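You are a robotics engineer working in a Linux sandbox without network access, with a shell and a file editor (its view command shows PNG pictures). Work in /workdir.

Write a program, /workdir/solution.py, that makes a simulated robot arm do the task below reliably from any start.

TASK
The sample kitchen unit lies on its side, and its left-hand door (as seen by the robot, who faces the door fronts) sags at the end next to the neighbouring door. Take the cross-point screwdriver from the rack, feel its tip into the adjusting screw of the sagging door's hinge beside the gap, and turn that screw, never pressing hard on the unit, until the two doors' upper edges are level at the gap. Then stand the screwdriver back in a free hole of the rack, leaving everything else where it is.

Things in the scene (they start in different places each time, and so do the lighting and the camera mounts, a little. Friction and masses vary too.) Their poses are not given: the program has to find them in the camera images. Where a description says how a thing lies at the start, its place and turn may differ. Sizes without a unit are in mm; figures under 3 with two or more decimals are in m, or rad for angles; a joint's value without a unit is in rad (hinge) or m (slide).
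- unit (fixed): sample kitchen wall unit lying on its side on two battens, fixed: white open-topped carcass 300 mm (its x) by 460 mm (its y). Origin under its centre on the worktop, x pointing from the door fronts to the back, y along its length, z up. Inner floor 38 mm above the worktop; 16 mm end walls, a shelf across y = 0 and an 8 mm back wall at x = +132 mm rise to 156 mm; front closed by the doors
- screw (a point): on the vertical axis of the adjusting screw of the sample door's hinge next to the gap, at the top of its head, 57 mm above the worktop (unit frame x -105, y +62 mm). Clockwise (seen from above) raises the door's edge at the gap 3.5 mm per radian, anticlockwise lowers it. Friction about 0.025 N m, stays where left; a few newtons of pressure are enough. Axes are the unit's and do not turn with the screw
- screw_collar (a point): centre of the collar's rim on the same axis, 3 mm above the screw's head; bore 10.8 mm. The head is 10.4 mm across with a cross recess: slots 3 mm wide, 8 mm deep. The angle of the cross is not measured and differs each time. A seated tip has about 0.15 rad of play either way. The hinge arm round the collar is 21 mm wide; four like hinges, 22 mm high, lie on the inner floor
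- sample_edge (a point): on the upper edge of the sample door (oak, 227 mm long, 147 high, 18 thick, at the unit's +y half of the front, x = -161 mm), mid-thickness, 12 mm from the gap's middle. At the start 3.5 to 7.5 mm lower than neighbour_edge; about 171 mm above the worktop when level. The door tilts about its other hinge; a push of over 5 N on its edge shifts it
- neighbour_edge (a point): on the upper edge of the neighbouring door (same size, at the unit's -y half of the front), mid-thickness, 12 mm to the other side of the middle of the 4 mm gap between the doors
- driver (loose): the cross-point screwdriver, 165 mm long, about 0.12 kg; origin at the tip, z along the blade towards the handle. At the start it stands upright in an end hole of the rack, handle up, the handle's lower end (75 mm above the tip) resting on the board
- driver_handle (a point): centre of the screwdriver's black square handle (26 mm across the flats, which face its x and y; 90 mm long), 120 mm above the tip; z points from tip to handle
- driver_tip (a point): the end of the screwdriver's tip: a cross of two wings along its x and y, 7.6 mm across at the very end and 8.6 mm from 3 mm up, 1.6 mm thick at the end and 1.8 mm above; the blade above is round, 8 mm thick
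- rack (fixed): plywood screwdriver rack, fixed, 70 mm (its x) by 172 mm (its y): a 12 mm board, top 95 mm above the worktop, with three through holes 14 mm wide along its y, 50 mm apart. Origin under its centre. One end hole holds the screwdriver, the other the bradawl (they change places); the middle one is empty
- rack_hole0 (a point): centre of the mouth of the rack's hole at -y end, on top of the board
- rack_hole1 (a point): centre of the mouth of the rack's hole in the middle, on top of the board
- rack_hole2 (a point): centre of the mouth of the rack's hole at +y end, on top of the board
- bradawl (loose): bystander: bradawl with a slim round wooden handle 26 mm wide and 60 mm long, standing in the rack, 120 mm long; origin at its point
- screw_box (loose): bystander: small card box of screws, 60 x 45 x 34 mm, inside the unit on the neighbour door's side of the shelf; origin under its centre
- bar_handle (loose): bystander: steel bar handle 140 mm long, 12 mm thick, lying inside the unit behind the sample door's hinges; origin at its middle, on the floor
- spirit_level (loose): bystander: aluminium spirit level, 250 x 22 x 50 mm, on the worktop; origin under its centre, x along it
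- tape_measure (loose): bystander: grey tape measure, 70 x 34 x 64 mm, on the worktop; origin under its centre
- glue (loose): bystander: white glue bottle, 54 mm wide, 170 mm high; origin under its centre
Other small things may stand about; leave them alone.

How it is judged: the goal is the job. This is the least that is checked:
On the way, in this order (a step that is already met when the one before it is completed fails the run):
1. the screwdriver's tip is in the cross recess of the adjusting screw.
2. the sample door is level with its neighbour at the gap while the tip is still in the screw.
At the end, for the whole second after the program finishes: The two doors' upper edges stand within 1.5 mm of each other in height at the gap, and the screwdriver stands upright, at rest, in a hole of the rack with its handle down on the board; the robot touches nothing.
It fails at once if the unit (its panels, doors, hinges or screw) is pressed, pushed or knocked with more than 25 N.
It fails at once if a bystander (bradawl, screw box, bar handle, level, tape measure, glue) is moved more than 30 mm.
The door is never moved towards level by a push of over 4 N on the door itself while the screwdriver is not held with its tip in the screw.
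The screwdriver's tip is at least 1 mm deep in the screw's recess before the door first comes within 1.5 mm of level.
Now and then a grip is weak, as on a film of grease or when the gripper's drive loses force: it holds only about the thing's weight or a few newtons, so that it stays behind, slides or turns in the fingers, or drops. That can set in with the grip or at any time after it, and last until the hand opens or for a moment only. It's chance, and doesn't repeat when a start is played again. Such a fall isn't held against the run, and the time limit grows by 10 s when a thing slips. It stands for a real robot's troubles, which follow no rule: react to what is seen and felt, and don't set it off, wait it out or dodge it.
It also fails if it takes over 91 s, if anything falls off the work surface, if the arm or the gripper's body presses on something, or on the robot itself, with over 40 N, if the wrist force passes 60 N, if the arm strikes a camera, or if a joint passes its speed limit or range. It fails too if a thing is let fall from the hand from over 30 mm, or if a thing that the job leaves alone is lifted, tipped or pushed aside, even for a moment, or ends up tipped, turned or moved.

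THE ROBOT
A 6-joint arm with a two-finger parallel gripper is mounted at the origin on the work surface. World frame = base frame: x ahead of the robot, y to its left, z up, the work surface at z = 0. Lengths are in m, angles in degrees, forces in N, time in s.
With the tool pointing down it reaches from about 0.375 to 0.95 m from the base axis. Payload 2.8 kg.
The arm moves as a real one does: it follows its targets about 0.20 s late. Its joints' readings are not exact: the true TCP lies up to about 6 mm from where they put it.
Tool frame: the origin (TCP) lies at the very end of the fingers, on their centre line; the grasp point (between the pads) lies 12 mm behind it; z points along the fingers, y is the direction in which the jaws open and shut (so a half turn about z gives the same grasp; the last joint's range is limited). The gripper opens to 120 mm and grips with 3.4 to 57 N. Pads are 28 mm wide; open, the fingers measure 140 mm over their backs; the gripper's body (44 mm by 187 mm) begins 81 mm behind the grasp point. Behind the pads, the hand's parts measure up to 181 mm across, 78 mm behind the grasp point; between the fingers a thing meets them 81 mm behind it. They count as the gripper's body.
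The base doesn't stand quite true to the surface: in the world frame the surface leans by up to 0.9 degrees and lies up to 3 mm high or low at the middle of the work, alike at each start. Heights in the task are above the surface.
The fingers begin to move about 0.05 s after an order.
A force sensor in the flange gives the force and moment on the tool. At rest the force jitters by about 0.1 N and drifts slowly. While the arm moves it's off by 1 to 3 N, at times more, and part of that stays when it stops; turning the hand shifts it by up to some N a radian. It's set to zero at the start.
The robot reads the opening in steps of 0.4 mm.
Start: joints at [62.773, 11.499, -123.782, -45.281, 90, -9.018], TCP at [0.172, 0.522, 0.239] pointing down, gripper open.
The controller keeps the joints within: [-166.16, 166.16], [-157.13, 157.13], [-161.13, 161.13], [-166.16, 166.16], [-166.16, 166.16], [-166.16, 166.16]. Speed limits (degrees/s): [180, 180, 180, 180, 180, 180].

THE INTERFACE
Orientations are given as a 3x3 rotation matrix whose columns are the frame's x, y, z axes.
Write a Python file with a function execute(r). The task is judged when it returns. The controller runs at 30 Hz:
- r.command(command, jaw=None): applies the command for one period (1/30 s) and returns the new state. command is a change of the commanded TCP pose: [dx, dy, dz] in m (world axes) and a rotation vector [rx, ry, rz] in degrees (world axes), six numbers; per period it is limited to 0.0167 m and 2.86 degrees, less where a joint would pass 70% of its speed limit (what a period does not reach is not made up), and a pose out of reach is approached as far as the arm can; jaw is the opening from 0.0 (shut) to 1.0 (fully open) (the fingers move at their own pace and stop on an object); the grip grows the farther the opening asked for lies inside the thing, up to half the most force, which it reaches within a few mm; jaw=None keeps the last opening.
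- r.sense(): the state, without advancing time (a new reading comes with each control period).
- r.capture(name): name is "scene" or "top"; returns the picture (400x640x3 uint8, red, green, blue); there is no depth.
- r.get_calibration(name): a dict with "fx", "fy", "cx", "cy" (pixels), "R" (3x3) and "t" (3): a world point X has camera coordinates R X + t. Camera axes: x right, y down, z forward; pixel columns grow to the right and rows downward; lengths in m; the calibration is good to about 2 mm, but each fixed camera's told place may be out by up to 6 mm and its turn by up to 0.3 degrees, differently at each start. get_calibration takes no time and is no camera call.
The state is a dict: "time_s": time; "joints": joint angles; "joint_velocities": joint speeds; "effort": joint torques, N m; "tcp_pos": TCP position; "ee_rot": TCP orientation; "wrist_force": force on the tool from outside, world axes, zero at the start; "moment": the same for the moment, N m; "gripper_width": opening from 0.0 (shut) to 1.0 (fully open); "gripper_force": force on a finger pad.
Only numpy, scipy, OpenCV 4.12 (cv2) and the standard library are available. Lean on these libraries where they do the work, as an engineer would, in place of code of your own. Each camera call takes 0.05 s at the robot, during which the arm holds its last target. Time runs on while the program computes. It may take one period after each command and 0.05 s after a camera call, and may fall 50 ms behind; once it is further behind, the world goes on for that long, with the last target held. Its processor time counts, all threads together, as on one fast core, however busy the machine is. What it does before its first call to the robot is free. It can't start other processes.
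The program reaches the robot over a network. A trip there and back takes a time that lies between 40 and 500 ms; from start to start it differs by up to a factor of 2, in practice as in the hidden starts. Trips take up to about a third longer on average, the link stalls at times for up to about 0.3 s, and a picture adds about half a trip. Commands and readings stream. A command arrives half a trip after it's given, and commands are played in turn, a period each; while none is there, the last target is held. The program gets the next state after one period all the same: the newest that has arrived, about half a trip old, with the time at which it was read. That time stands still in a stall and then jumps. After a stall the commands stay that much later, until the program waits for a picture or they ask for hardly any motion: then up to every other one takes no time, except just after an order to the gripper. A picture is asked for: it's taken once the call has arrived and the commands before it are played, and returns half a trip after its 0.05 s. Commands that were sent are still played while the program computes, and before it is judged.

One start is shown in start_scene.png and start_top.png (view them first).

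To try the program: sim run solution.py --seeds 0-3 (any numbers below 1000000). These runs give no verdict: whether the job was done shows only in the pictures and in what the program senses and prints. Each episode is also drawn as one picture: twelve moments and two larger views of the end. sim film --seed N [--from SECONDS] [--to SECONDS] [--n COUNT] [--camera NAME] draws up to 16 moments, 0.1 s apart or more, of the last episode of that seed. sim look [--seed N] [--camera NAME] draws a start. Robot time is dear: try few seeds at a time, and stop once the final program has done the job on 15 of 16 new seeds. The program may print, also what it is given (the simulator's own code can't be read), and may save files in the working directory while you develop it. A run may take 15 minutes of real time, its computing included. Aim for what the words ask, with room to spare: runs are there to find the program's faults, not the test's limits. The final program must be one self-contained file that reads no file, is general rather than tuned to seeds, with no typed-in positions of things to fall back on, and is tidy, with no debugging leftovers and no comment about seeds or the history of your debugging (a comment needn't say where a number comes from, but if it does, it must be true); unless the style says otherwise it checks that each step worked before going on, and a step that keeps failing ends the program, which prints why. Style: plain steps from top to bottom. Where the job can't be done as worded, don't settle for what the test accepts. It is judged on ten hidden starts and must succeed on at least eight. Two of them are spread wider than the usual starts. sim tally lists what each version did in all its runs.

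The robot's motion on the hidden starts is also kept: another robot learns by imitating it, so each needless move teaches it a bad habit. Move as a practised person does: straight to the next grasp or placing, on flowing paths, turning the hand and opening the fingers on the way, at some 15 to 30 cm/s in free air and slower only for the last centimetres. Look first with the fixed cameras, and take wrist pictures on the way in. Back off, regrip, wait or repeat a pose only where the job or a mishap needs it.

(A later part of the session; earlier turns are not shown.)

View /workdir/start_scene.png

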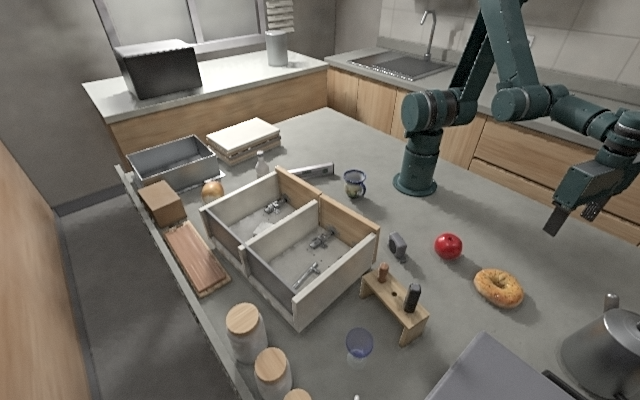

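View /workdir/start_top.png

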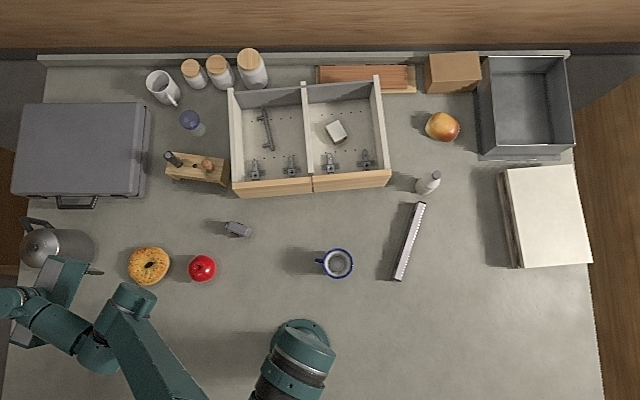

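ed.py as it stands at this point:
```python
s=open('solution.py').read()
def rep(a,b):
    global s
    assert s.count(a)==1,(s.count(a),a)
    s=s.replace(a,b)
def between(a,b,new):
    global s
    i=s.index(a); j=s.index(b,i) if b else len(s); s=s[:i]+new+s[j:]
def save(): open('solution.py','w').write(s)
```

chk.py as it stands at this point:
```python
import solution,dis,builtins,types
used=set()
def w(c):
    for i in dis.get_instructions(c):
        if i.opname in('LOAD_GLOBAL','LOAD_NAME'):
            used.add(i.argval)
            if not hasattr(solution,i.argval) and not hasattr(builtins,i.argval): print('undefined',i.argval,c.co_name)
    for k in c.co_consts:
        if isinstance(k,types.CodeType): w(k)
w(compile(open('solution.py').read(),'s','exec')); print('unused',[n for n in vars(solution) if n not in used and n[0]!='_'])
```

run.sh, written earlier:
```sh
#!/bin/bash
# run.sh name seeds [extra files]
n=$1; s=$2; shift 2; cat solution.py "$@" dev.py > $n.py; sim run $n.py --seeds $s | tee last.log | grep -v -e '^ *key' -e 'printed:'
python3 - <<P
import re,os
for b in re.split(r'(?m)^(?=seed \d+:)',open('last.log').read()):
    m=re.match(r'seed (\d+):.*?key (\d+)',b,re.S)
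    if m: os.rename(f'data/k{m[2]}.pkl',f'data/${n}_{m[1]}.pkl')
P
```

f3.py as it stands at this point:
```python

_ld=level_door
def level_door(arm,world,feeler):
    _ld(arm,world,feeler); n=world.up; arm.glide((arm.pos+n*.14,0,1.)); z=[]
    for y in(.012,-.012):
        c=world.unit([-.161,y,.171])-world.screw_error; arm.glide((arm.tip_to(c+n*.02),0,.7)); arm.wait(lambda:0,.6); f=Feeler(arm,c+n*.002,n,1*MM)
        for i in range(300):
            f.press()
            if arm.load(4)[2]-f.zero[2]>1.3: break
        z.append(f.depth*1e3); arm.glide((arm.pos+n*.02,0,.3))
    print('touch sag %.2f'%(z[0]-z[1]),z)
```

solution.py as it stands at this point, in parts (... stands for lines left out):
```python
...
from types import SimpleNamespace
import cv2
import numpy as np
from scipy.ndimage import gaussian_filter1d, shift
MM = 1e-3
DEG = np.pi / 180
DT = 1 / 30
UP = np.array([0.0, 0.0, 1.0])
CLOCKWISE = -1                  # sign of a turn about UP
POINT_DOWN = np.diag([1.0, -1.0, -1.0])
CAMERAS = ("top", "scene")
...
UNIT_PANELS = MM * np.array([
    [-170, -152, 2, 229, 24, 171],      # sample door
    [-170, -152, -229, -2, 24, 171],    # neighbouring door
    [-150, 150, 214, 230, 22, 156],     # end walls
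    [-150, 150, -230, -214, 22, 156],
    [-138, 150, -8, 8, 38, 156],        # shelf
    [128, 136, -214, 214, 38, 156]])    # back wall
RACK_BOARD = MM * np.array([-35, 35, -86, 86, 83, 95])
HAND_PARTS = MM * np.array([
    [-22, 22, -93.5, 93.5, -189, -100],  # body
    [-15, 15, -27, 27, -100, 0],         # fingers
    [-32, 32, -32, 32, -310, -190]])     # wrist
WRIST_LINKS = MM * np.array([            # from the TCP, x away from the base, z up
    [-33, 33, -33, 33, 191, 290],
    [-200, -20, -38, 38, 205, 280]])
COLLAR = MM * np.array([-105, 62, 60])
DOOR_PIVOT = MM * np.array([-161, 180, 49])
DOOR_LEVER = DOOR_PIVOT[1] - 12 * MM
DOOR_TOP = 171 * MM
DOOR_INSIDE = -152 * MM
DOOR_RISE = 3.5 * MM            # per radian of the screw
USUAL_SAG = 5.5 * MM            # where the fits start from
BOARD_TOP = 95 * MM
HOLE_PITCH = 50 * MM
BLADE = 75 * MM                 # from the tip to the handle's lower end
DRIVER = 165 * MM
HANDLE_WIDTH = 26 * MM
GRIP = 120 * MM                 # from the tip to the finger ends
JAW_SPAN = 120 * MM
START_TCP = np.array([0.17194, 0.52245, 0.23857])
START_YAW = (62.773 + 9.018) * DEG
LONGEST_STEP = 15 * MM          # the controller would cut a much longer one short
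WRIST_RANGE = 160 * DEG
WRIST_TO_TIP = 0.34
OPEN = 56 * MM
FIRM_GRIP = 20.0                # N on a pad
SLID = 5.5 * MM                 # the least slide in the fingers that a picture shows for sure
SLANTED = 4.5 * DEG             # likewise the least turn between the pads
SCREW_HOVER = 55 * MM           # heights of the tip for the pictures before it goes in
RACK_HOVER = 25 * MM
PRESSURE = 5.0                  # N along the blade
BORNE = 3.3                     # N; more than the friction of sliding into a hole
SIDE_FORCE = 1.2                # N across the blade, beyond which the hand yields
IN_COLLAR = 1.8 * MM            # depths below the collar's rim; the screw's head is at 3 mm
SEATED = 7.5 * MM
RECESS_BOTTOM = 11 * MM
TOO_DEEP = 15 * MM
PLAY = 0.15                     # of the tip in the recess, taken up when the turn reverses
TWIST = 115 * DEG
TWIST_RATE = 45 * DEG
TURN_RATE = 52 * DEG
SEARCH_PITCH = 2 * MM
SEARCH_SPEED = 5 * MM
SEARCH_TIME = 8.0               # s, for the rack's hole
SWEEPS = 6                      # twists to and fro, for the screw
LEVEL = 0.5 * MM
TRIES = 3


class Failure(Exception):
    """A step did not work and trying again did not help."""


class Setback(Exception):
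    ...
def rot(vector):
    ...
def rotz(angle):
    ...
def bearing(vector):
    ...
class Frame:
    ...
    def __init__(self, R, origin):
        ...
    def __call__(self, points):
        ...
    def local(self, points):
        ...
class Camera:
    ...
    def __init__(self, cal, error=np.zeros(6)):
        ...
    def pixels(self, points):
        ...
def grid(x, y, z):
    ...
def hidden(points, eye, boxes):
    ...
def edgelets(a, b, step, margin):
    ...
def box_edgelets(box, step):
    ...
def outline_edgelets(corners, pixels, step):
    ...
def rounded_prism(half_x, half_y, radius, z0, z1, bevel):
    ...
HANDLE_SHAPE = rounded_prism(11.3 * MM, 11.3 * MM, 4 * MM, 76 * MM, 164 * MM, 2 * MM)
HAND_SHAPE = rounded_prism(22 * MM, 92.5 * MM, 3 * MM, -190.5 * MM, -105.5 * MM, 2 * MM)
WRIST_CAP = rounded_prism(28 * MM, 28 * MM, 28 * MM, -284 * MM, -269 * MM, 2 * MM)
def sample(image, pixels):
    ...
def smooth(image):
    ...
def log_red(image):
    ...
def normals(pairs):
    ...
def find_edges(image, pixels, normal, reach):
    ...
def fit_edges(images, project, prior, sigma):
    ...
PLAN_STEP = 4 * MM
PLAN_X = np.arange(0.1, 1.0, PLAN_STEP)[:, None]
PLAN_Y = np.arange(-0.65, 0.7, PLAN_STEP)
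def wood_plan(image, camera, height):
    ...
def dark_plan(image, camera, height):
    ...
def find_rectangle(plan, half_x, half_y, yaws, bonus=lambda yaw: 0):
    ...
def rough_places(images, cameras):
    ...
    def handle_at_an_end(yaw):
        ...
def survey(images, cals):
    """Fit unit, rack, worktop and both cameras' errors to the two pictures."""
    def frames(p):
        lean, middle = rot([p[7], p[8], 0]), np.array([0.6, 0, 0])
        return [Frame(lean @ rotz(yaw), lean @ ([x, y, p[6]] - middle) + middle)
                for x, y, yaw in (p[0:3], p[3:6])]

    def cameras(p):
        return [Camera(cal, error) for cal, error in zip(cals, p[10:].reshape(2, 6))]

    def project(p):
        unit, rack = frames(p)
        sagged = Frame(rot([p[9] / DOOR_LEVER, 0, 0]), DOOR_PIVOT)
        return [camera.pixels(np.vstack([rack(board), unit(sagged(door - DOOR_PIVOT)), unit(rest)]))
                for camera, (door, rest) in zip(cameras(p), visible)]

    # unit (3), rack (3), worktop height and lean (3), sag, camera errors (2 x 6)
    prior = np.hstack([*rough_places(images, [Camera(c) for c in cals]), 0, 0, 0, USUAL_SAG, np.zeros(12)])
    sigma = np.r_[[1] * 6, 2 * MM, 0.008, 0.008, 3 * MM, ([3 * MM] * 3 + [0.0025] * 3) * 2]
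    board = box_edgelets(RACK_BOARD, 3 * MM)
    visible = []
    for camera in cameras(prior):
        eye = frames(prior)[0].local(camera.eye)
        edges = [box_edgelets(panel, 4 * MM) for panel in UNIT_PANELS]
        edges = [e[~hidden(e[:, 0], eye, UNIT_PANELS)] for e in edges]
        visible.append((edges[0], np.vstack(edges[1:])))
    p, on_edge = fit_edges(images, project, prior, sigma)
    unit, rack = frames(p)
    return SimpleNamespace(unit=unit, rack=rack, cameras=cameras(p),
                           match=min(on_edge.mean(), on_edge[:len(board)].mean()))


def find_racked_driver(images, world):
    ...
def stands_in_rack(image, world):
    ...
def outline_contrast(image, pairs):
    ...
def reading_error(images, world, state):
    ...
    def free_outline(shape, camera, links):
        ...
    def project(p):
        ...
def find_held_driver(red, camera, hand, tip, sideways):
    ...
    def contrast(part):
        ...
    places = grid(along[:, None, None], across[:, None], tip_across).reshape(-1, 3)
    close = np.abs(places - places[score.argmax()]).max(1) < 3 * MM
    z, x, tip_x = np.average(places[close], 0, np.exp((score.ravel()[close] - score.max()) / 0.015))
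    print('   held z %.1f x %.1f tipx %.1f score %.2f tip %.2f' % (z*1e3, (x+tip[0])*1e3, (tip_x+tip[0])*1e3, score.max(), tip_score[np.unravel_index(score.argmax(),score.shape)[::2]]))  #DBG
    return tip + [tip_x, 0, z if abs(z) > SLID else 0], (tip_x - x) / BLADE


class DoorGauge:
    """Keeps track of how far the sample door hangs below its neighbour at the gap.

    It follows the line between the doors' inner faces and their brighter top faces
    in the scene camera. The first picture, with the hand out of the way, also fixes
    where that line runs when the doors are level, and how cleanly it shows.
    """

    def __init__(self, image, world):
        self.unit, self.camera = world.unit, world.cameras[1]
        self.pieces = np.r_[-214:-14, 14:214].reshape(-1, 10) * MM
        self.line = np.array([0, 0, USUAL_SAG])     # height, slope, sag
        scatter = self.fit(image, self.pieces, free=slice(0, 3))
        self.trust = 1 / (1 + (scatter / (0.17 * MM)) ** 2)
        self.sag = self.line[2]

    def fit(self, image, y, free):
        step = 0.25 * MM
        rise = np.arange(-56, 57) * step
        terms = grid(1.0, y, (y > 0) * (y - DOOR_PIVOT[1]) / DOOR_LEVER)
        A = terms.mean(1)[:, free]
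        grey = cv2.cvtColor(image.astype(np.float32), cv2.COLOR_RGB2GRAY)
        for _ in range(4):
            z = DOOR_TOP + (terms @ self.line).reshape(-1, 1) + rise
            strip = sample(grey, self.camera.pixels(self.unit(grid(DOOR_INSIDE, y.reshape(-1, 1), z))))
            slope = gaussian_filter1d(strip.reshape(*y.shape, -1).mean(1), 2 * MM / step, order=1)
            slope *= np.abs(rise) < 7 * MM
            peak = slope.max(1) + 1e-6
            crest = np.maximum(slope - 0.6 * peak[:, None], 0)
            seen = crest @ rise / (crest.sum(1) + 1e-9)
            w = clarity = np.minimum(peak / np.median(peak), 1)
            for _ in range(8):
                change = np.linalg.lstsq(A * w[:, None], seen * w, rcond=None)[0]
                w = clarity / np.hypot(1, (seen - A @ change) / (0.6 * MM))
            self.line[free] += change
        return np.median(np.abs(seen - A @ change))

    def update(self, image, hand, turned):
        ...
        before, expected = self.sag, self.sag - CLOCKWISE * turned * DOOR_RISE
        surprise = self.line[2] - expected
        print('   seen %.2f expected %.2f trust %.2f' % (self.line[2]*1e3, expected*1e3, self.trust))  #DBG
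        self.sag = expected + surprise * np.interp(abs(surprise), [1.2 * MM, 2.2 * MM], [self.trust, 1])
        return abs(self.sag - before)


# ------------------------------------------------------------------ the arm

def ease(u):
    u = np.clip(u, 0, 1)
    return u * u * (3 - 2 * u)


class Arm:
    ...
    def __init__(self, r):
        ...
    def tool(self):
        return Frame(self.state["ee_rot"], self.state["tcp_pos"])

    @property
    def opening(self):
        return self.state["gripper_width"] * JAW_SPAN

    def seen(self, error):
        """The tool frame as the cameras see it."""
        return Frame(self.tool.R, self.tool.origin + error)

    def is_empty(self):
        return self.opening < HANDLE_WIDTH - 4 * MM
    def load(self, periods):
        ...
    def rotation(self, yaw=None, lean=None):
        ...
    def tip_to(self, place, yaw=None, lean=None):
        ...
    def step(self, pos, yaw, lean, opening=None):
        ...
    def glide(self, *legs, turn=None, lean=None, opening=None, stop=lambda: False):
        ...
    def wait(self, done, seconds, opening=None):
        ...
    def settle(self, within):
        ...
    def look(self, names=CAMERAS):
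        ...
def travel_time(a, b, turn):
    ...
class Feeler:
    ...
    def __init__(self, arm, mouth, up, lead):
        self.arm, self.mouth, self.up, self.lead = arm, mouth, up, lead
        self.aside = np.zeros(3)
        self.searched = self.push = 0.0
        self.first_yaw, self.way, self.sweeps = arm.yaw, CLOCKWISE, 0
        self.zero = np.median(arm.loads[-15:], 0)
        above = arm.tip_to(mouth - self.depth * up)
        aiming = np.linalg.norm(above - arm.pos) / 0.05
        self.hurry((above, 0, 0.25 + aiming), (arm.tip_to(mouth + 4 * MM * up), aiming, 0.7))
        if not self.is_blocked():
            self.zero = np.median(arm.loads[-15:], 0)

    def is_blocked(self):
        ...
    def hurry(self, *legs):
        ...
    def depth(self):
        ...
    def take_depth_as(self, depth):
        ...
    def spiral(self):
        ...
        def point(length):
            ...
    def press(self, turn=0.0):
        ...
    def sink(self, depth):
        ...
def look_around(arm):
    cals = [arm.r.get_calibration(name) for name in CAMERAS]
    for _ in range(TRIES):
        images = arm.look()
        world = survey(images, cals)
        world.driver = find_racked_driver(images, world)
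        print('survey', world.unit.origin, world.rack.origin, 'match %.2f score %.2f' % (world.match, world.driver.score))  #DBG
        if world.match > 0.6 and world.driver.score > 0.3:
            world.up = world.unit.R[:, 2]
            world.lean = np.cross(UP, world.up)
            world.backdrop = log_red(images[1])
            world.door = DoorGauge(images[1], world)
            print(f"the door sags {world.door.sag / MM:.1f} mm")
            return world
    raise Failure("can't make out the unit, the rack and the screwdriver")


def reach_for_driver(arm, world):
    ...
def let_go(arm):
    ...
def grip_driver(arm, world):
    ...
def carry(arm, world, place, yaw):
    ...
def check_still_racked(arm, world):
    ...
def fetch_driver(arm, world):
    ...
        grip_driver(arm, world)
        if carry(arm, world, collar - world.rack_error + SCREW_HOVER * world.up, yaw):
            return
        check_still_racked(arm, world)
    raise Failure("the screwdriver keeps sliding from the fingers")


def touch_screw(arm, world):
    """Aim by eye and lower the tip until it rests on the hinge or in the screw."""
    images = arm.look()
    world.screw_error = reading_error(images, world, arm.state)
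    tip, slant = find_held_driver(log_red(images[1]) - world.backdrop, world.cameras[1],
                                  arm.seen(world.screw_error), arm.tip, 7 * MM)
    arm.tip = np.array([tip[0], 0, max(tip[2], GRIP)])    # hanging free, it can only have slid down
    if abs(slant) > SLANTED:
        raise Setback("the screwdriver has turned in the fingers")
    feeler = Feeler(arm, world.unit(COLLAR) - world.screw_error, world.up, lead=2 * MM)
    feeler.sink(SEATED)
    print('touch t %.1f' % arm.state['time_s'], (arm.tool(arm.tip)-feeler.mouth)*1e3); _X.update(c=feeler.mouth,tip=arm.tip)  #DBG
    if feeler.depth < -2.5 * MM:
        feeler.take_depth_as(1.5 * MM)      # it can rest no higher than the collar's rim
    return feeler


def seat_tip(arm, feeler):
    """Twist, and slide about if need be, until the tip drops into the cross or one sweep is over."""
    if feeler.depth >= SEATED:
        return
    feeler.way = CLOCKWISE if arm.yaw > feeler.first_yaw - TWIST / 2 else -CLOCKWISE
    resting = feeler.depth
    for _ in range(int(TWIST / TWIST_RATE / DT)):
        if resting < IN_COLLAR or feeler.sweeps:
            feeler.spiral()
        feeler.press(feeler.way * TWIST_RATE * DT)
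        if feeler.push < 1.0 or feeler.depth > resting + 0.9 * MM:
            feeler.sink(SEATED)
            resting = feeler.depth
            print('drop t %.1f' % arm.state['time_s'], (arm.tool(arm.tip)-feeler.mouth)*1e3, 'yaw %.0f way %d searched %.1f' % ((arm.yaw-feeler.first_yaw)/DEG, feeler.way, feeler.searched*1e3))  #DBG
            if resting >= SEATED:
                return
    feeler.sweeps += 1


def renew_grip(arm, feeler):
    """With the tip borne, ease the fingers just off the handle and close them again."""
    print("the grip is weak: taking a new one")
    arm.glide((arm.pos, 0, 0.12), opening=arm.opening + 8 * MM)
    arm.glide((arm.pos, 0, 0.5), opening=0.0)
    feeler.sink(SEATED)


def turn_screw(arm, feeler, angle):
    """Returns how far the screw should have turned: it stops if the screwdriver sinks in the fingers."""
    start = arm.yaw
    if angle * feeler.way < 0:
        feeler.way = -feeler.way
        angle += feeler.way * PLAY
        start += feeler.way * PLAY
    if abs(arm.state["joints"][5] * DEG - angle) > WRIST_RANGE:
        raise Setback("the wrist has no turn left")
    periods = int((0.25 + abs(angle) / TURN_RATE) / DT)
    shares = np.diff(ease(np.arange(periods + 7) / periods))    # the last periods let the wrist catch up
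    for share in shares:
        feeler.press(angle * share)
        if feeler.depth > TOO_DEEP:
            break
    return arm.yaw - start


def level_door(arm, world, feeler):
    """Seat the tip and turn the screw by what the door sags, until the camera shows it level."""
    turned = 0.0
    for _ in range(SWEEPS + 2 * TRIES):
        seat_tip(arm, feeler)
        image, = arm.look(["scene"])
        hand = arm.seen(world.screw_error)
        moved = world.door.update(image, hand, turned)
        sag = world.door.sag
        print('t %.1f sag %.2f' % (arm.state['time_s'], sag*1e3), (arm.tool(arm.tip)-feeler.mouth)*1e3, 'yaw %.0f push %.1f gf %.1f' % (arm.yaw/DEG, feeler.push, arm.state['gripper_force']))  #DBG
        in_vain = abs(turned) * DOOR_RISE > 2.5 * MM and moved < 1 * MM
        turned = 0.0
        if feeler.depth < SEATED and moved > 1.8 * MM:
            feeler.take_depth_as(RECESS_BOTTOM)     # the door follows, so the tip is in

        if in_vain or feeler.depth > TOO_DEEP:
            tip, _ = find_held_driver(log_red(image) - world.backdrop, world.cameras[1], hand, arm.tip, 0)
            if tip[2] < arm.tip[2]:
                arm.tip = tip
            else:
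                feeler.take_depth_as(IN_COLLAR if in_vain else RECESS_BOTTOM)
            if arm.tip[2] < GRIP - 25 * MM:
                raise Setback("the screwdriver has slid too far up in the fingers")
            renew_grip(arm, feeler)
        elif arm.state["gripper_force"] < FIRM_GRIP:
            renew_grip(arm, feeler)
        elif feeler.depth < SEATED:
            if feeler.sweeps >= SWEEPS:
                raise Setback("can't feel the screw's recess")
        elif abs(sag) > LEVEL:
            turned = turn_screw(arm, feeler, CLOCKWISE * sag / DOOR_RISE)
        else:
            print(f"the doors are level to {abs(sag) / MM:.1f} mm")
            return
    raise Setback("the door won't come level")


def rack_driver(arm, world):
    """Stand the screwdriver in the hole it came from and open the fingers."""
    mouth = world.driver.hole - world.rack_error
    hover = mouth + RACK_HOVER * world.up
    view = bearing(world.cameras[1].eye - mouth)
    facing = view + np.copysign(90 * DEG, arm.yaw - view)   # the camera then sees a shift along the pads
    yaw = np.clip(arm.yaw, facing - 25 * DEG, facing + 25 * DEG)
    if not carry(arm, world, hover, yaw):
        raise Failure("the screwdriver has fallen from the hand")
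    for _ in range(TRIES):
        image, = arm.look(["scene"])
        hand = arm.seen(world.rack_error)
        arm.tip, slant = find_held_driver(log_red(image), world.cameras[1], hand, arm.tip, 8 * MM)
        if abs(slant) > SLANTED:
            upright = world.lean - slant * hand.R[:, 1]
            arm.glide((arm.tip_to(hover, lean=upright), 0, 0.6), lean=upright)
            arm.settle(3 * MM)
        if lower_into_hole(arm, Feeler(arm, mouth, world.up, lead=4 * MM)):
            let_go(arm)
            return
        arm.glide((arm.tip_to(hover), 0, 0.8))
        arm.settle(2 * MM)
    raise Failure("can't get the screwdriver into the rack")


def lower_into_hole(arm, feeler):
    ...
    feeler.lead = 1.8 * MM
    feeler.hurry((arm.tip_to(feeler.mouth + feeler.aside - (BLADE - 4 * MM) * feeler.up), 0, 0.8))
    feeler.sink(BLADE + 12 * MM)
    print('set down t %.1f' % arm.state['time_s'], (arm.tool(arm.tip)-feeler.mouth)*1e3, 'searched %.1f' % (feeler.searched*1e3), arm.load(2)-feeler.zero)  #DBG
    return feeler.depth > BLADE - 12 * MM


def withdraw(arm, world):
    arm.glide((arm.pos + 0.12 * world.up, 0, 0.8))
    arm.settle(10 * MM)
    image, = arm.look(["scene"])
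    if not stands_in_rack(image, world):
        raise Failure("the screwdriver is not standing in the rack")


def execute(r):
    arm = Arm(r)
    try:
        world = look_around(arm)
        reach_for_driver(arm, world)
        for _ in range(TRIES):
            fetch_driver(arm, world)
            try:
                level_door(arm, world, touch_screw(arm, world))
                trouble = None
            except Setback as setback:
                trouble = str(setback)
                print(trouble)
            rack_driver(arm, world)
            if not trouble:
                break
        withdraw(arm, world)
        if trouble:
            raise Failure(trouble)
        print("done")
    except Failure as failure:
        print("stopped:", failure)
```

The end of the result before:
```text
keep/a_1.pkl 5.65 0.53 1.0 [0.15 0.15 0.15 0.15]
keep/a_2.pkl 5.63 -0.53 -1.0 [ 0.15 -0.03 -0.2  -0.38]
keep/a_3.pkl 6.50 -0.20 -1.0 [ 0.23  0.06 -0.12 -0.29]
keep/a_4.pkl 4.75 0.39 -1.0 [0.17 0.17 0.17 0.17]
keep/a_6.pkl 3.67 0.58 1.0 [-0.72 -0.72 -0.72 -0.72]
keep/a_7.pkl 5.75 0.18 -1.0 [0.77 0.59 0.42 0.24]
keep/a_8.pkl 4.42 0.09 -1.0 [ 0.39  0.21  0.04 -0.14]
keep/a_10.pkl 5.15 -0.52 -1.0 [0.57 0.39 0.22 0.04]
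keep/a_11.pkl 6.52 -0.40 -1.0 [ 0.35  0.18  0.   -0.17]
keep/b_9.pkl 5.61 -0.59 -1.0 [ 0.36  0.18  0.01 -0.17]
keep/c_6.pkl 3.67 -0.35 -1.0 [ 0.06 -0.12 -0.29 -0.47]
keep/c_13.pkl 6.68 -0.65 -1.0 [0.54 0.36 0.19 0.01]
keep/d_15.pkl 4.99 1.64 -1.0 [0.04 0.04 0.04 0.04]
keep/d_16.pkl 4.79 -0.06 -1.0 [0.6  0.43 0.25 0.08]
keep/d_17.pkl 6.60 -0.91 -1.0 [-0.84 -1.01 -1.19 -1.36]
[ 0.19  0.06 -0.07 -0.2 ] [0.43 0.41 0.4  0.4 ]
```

```bash
cd /workdir; python3 - <<'E'
from ed import *
between("class DoorGauge","    def fit(self, image, y, free)",'''class DoorGauge:
    """Measures how far the sample door hangs below its neighbour at the gap.

    It follows the line between the doors' inner faces and their brighter top faces
    in the scene camera.
    """

    def __init__(self, world):
        self.unit, self.camera = world.unit, world.cameras[1]
        self.pieces = np.r_[-214:-14, 14:214].reshape(-1, 10) * MM
        self.line = np.array([0, 0, USUAL_SAG])     # height, slope, sag

    def in_view(self, hand):
        middles = hand.local(self.unit(grid(DOOR_INSIDE, self.pieces.mean(1), DOOR_TOP)))
        return ~hidden(middles, hand.local(self.camera.eye), HAND_PARTS + np.tile([-8, 8], 3) * MM)

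    def exact(self, image, hand):
        """The sag, or None if the hand hides more than the doors' outer ends."""
        in_view = self.in_view(hand)
        return self.fit(image, self.pieces[in_view], slice(0, 3)) if in_view[5:-5].all() else None

    def rough(self, image, hand):
        """The sag from the little that shows past the hand; it can be 2 mm out."""
        self.line[2] /= 2
        return self.fit(image, self.pieces[self.in_view(hand)], slice(2, 3))

''')
between("        return np.median(np.abs(seen - A @ change))","# ------------------------------------------------------------------ the arm","        return self.line[2]\n\n\n")
between("        if world.match > 0.6","    raise Failure(\"can't make out",'''        world.gauge = DoorGauge(world)
        world.sag = world.gauge.exact(images[1], arm.tool)
        if world.match > 0.6 and world.driver.score > 0.3 and world.sag is not None:
            print(f"the door sags {world.sag / MM:.1f} mm")
            return world
''')
rep("cameras=cameras(p),\n","cameras=cameras(p), backdrop=log_red(images[1]),\n                           up=unit.R[:, 2], lean=np.cross(UP, unit.R[:, 2]),\n")
rep("        self.first_yaw, self.way, self.sweeps = arm.yaw, CLOCKWISE, 0\n","")
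between("def touch_screw","def rack_driver",'''def touch_screw(arm, world):
    """Aim by eye and lower the tip until it rests on the hinge or in the screw."""
    images = arm.look()
    world.screw_error = reading_error(images, world, arm.state)
    tip, slant = find_held_driver(log_red(images[1]) - world.backdrop, world.cameras[1],
                                  arm.seen(world.screw_error), arm.tip, 7 * MM)
    arm.tip = np.array([tip[0], 0, max(tip[2], GRIP)])    # hanging free, it can only have slid down
    if abs(slant) > SLANTED:
        raise Setback("the screwdriver has turned in the fingers")
    feeler = Feeler(arm, world.unit(COLLAR) - world.screw_error, world.up, lead=2 * MM)
    feeler.sink(SEATED)
    print('touch t %.1f' % arm.state['time_s'], (arm.tool(arm.tip)-feeler.mouth)*1e3); _X.update(c=feeler.mouth,tip=arm.tip)  #DBG
    # cross is the hand's yaw at which a seated tip lies in the middle of its play
    screw = SimpleNamespace(first_yaw=arm.yaw, cross=arm.yaw, sweeps=0, in_collar=feeler.depth > IN_COLLAR)
    if not screw.in_collar:
        feeler.take_depth_as(IN_COLLAR)     # it rests on the rim or on the head, no higher
    return feeler, screw


def seat_tip(arm, feeler, screw):
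    """Twist, and slide about if need be, until the tip drops into the cross or one sweep is over."""
    way = CLOCKWISE if arm.yaw > screw.first_yaw - TWIST / 2 else -CLOCKWISE
    resting = feeler.depth
    for _ in range(int(TWIST / TWIST_RATE / DT)):
        if not screw.in_collar:
            feeler.spiral()
        feeler.press(way * TWIST_RATE * DT)
        if feeler.push < 1.0 or feeler.depth > resting + 0.9 * MM:
            screw.cross = arm.yaw - arm.yaw_lag + way * (PLAY - TWIST_RATE * DT)
            feeler.sink(SEATED)
            print('drop t %.1f' % arm.state['time_s'], (arm.tool(arm.tip)-feeler.mouth)*1e3, 'yaw %.0f cross %.0f way %d searched %.1f' % ((arm.yaw-screw.first_yaw)/DEG, (screw.cross-screw.first_yaw)/DEG, way, feeler.searched*1e3))  #DBG
            if feeler.depth >= SEATED:
                return
            screw.in_collar |= feeler.depth > resting + 2 * MM
            resting = feeler.depth
    screw.in_collar = False
    screw.sweeps += 1
    if screw.sweeps >= SWEEPS:
        raise Setback("can't feel the screw's recess")


def turn_screw(arm, feeler, screw, angle):
    """Take up the play and turn. Returns the screw's turn, cut short if the tool slides in the fingers."""
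    swing = screw.cross + angle + np.copysign(PLAY, angle) - arm.yaw
    if abs(arm.state["joints"][5] * DEG - swing) > WRIST_RANGE:
        raise Setback("the wrist has no turn left")
    periods = int((0.25 + abs(swing) / TURN_RATE) / DT)
    for share in np.diff(ease(np.arange(periods + 7) / periods)):   # the last periods let the wrist catch up
        feeler.press(swing * share)
        if feeler.depth > TOO_DEEP:
            break
    turned = np.clip(screw.cross, arm.yaw - PLAY, arm.yaw + PLAY) - screw.cross
    screw.cross += turned
    return turned


def renew_grip(arm, feeler):
    """With the tip borne, ease the fingers just off the handle and close them again."""
    print("the grip is weak: taking a new one")
    arm.glide((arm.pos, 0, 0.12), opening=arm.opening + 8 * MM)
    arm.glide((arm.pos, 0, 0.5), opening=0.0)
    feeler.sink(SEATED)


def level_door(arm, world):
    """Seat the tip, turn the screw by what the door sags, and see that the door has followed."""
    feeler, screw = touch_screw(arm, world)
    for _ in range(SWEEPS + TRIES):
        if feeler.depth < SEATED:
            seat_tip(arm, feeler, screw)
        seated, before = feeler.depth >= SEATED, world.sag
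        if seated and abs(world.sag) > LEVEL:
            turned = turn_screw(arm, feeler, screw, CLOCKWISE * world.sag / DOOR_RISE)
            world.sag -= CLOCKWISE * turned * DOOR_RISE

        image, = arm.look(["scene"])
        hand = arm.seen(world.screw_error)
        seen = world.gauge.rough(image, hand)
        print('t %.1f sag %.2f seen %.2f' % (arm.state['time_s'], world.sag*1e3, seen*1e3), (arm.tool(arm.tip)-feeler.mouth)*1e3, 'yaw %.0f push %.1f gf %.1f' % (arm.yaw/DEG, feeler.push, arm.state['gripper_force']))  #DBG
        in_vain = False
        if abs(seen - world.sag) > ROUGH:
            in_vain = abs(seen - before) < ROUGH / 2
            world.sag = before if in_vain else seen
            screw.cross = arm.yaw
            if not seated:
                feeler.take_depth_as(RECESS_BOTTOM)     # the door has moved, so the tip is in

        if in_vain or feeler.depth > TOO_DEEP:
            tip, _ = find_held_driver(log_red(image) - world.backdrop, world.cameras[1], hand, arm.tip, 0)
            if tip[2] < arm.tip[2]:
                feeler.take_depth_as(max(feeler.depth + tip[2] - arm.tip[2], IN_COLLAR))
            else:
                feeler.take_depth_as(IN_COLLAR if in_vain else RECESS_BOTTOM)
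            if arm.tip[2] < GRIP - 22 * MM:
                raise Setback("the screwdriver has slid too far up in the fingers")
            renew_grip(arm, feeler)
        elif arm.state["gripper_force"] < FIRM_GRIP:
            renew_grip(arm, feeler)
        elif abs(world.sag) <= LEVEL:
            return
    raise Setback("the door won't come level")


''')
rep('''    def seen(self, error):''','''    @property
    def yaw_lag(self):
        """The commanded yaw less the yaw last read."""
        return -bearing(rotz(-self.yaw) @ self.tool.R[:, 0])

    def seen(self, error):''')
between("def withdraw",None,'''def withdraw(arm, world):
    """Lift the hand off and look at the result. Returns what is still wrong with the door, if anything."""
    arm.glide((arm.pos + 0.12 * world.up, 0, 0.8))
    arm.settle(10 * MM)
    image, = arm.look(["scene"])
    if not stands_in_rack(image, world):
        raise Failure("the screwdriver is not standing in the rack")
    sag = world.gauge.exact(image, arm.seen(world.rack_error))
    if sag is None:
        print("the hand hides the doors from the camera")
    else:
        print(f"the doors' edges are {abs(sag) / MM:.1f} mm apart")
        world.sag = sag
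    return "the door is not level" if abs(world.sag) > GOOD_ENOUGH else None


def execute(r):
    arm = Arm(r)
    try:
        world = look_around(arm)
        reach_for_driver(arm, world)
        for _ in range(TRIES):
            fetch_driver(arm, world)
            try:
                level_door(arm, world)
                trouble = None
            except Setback as setback:
                trouble = str(setback)
            rack_driver(arm, world)
            trouble = trouble or withdraw(arm, world)
            if not trouble or arm.state["time_s"] > LAST_START:
                break
            print(trouble)
        if trouble:
            raise Failure(trouble)
        print("done")
    except Failure as failure:
        print("stopped:", failure)
''')
between("PLAY = ","TWIST = ","PLAY = 0.15                     # of the tip in the recess, either way\n")
rep("LEVEL = 0.5 * MM\n",'''LEVEL = 0.4 * MM                # a sag too small to turn the screw for
GOOD_ENOUGH = 1.0 * MM          # a sag too small to fetch the screwdriver again for
ROUGH = 2.4 * MM                # a difference in sag that even the rough measure shows for sure
LAST_START = 60.0               # s; a later try would run out of time
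''')
rep("IN_COLLAR = 1.8","IN_COLLAR = 1.6")
save()
E
sed -i 's/def level_door(arm,world,feeler)/def level_door(arm,world)/; s/_ld(arm,world,feeler)/_ld(arm,world)/' f3.py; python3 chk.py; ./run.sh v 15; ./run.sh v 20-24
```

```text
undefined _X touch_screw
unused ['execute']
seed 15: ran (27.45 s, 0.7 s of it while the program computed)
  peaks (forces smoothed over 0.04 s; joint_speed as a share of its limit): {'wrist_N': 12.23, 'joint_speed': 0.49}
    survey [ 0.62  0.03 -0.  ] [0.42 0.39 0.  ] match 0.87 score 0.65
    the door sags 5.0 mm
       hand [ 0.12  2.48 -0.65  2.51] 0.88
    grip t 5.3 width 26.2 force 28.2
       hand [1.77 0.94 0.19 3.24] 0.79
       held z -3.2 x 0.4 tipx 0.4 score 0.28 tip 0.00
    touch t 11.9 [ 1.38  0.   -2.62]
    drop t 14.4 [ 0.43 -1.17 -7.63] yaw -66 cross -58 way -1 searched 0.0
    t 16.8 sag 0.00 seen -2.31 [  0.76  -1.49 -10.47] yaw -16 push 9.8 gf 28.5
       held z -1.5 x 2.8 tipx 3.4 score 0.62 tip 0.24
    set down t 24.3 [  0.32   1.08 -74.41] searched 0.0 [-2.62 -0.51  7.41 -0.31  0.63  0.03]
    stands 0.28
    the doors' edges are 0.5 mm apart
    done
seed 15 drawn, picture: /workdir/pics/film_49_15.png
1 run
seed 20: ran (28.06 s, 0.71 s of it while the program computed)
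  peaks (forces smoothed over 0.04 s; joint_speed as a share of its limit): {'wrist_N': 9.36, 'joint_speed': 0.53}
    survey [ 0.59 -0.08  0.  ] [0.38 0.37 0.  ] match 0.90 score 0.71
    the door sags 5.4 mm
       hand [ 2.24 -0.29  0.02  2.39] 0.82
    grip t 5.4 width 26.5 force 27.9
       hand [ 3.58 -0.77  1.33 -0.13] 0.81
       held z -3.7 x 0.7 tipx 0.7 score 0.37 tip 0.02
    touch t 12.6 [ 1.12 -0.45 -4.17]
    drop t 14.3 [-1.04  0.61 -7.62] yaw -59 cross -49 way -1 searched 0.0
    t 16.8 sag -0.00 seen -0.40 [  0.25  -0.12 -11.84] yaw -10 push 6.9 gf 28.4
       held z -0.6 x 2.5 tipx 2.5 score 0.61 tip 0.21
    set down t 24.9 [  0.18   0.59 -74.67] searched 0.0 [-2.43 -1.37  7.96 -0.46  0.67 -0.  ]
    stands 0.28
    the doors' edges are 0.6 mm apart
    done
seed 21: ran (26.63 s, 0.77 s of it while the program computed)
  peaks (forces smoothed over 0.04 s; joint_speed as a share of its limit): {'wrist_N': 12.63, 'joint_speed': 0.45}
    survey [ 0.62 -0.12  0.  ] [0.55 0.37 0.  ] match 0.88 score 0.71
    the door sags 5.5 mm
       hand [ 2.51  3.11  2.52 -5.98] 0.85
    grip t 5.3 width 26.2 force 28.2
       hand [ 3.33  2.3   2.59 -0.37] 0.87
       held z 1.5 x -4.8 tipx -4.9 score 0.42 tip 0.08
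    touch t 11.8 [ 0.7  -0.83 -1.26]
    drop t 13.7 [-2.38 -0.48 -7.53] yaw -63 cross -57 way -1 searched 7.0
    t 16.2 sag 0.00 seen 0.30 [ 1.84 -1.72 -9.53] yaw -22 push 9.6 gf 28.6
       held z 0.7 x -6.1 tipx -7.0 score 0.57 tip 0.20
    set down t 23.7 [ -0.61   0.1  -74.69] searched 0.0 [-7.56 -2.38  8.21 -0.63  1.94  0.02]
    stands 0.31
    the doors' edges are 0.1 mm apart
    done
seed 22: ran (83.75 s, 0.83 s of it while the program computed)
  peaks (forces smoothed over 0.04 s; joint_speed as a share of its limit): {'wrist_N': 11.03, 'joint_speed': 0.38}
    survey [ 0.57 -0.16 -0.  ] [0.55 0.38 0.  ] match 0.90 score 0.70
    the door sags 5.6 mm
       hand [-1.42  3.78  0.32  0.91] 0.75
    grip t 5.7 width 25.8 force 28.5
       hand [-1.44  1.22 -0.18  0.45] 0.83
       held z 0.8 x -0.7 tipx -0.7 score 0.45 tip 0.09
    touch t 12.7 [ 0.49 -0.5  -2.42]
    drop t 14.6 [-1.34 -0.03 -7.56] yaw -43 cross -36 way -1 searched 0.0
    t 17.1 sag 0.00 seen -3.51 [-1.54 -0.68 -9.92] yaw -9 push 7.4 gf 28.5
    t 19.1 sag -0.00 seen 2.39 [ -1.17  -0.14 -10.07] yaw 57 push 11.0 gf 28.5
       held z -0.3 x -0.5 tipx -0.5 score 0.49 tip 0.17
    set down t 27.4 [  0.05   0.84 -74.72] searched 0.0 [-1.85 -1.38  6.46 -0.21  0.6   0.03]
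    stands 0.30
    the doors' edges are 2.3 mm apart
    the door is not level
    grip t 30.8 width 25.8 force 28.4
       hand [-1.53  1.06 -0.44  0.77] 0.82
       held z 1.2 x 0.9 tipx 0.9 score 0.46 tip 0.08
    touch t 37.2 [ 1.2  -0.59  0.7 ]
    t 40.0 sag 2.31 seen 0.99 [ 0.37  2.34 -1.8 ] yaw 12 push 9.6 gf 28.4
    drop t 41.7 [-2.78 -0.66 -7.91] yaw -70 cross -78 way 1 searched 17.5
    t 43.5 sag 0.00 seen -2.66 [ -1.51  -1.25 -12.19] yaw 2 push 7.4 gf 28.6
    t 45.1 sag 0.00 seen 1.35 [ -1.9   -1.   -12.17] yaw 54 push 6.9 gf 28.5
       held z -2.2 x 1.4 tipx 1.5 score 0.48 tip 0.19
    set down t 53.9 [  0.     0.51 -77.04] searched 0.0 [-1.61 -1.09  6.84 -0.28  0.61 -0.  ]
    stands 0.30
    the doors' edges are 2.3 mm apart
    the door is not level
    grip t 57.3 width 25.8 force 28.4
       hand [-1.38  1.35 -0.43 -0.44] 0.83
       held z 1.0 x 0.6 tipx 0.7 score 0.47 tip 0.09
    touch t 63.9 [ 1.53 -0.72  0.54]
    t 66.9 sag 2.33 seen 1.98 [ 0.75  2.13 -1.78] yaw 12 push 8.8 gf 28.4
    drop t 68.4 [-2.83 -0.62 -7.55] yaw -78 cross -85 way 1 searched 16.7
    t 70.1 sag 0.00 seen -2.72 [ -1.66  -0.82 -12.12] yaw -5 push 7.2 gf 28.6
    t 71.9 sag 0.00 seen 1.45 [ -2.07  -0.77 -12.1 ] yaw 48 push 6.6 gf 28.5
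       held z -2.2 x 1.9 tipx 2.2 score 0.50 tip 0.19
    set down t 80.7 [  0.34   0.13 -76.86] searched 0.0 [-2.04 -1.23  5.87 -0.32  0.58  0.01]
    stands 0.30
    the doors' edges are 1.8 mm apart
    stopped: the door is not level
seed 23: ran (27.65 s, 0.74 s of it while the program computed)
  peaks (forces smoothed over 0.04 s; joint_speed as a share of its limit): {'wrist_N': 14.02, 'joint_speed': 0.37}
    survey [ 0.65 -0.08 -0.  ] [ 0.54  0.32 -0.  ] match 0.92 score 0.71
    the door sags 5.3 mm
       hand [ 0.24  1.23  0.28 -6.54] 0.83
    grip t 5.3 width 25.8 force 28.3
       hand [ 0.47  0.42  1.21 -0.26] 0.78
       held z -0.9 x -2.5 tipx -2.7 score 0.51 tip 0.17
    touch t 12.3 [ 0.74 -0.24 -2.03]
    drop t 14.6 [-1.86 -0.35 -7.77] yaw -69 cross -54 way -1 searched 0.0
    t 16.9 sag -0.00 seen 0.19 [-0.7  -0.92 -9.57] yaw -11 push 4.5 gf 28.5
       held z 1.9 x -4.1 tipx -4.2 score 0.51 tip 0.16
    set down t 24.7 [ -0.1    0.03 -74.3 ] searched 0.0 [-5.72 -3.41  9.9  -0.9   1.64 -0.02]
    stands 0.26
    the doors' edges are 0.2 mm apart
    done
seed 24: ran (28.95 s, 0.67 s of it while the program computed)
  peaks (forces smoothed over 0.04 s; joint_speed as a share of its limit): {'wrist_N': 7.47, 'joint_speed': 0.42}
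    survey [ 0.6  -0.15 -0.  ] [ 0.6   0.35 -0.  ] match 0.92 score 0.68
    the door sags 5.5 mm
       hand [-0.24  8.73 -0.25 -0.3 ] 0.79
    grip t 5.6 width 25.8 force 28.5
       hand [0.91 5.53 0.03 3.54] 0.87
       held z 0.1 x -1.1 tipx -1.3 score 0.52 tip 0.16
    touch t 13.0 [ 0.83 -0.91 -2.74]
    drop t 14.8 [-2.1  -1.41 -7.74] yaw -51 cross -43 way -1 searched 0.0
    t 17.2 sag 0.00 seen -0.65 [ -0.31  -0.23 -10.42] yaw -14 push 5.4 gf 28.5
       held z -1.5 x 1.4 tipx 1.6 score 0.61 tip 0.22
    set down t 25.9 [ -0.1    0.68 -74.51] searched 0.0 [-1.19 -1.51  5.94 -0.13  0.37  0.02]
    stands 0.25
    the doors' edges are 0.2 mm apart
    done
seed 20 drawn, picture: /workdir/pics/film_54_20.png
seed 21 drawn, picture: /workdir/pics/film_54_21.png
seed 22 drawn, picture: /workdir/pics/film_54_22.png
seed 23 drawn, picture: /workdir/pics/film_54_23.png
seed 24 drawn, picture: /workdir/pics/film_54_24.png
5 run
```

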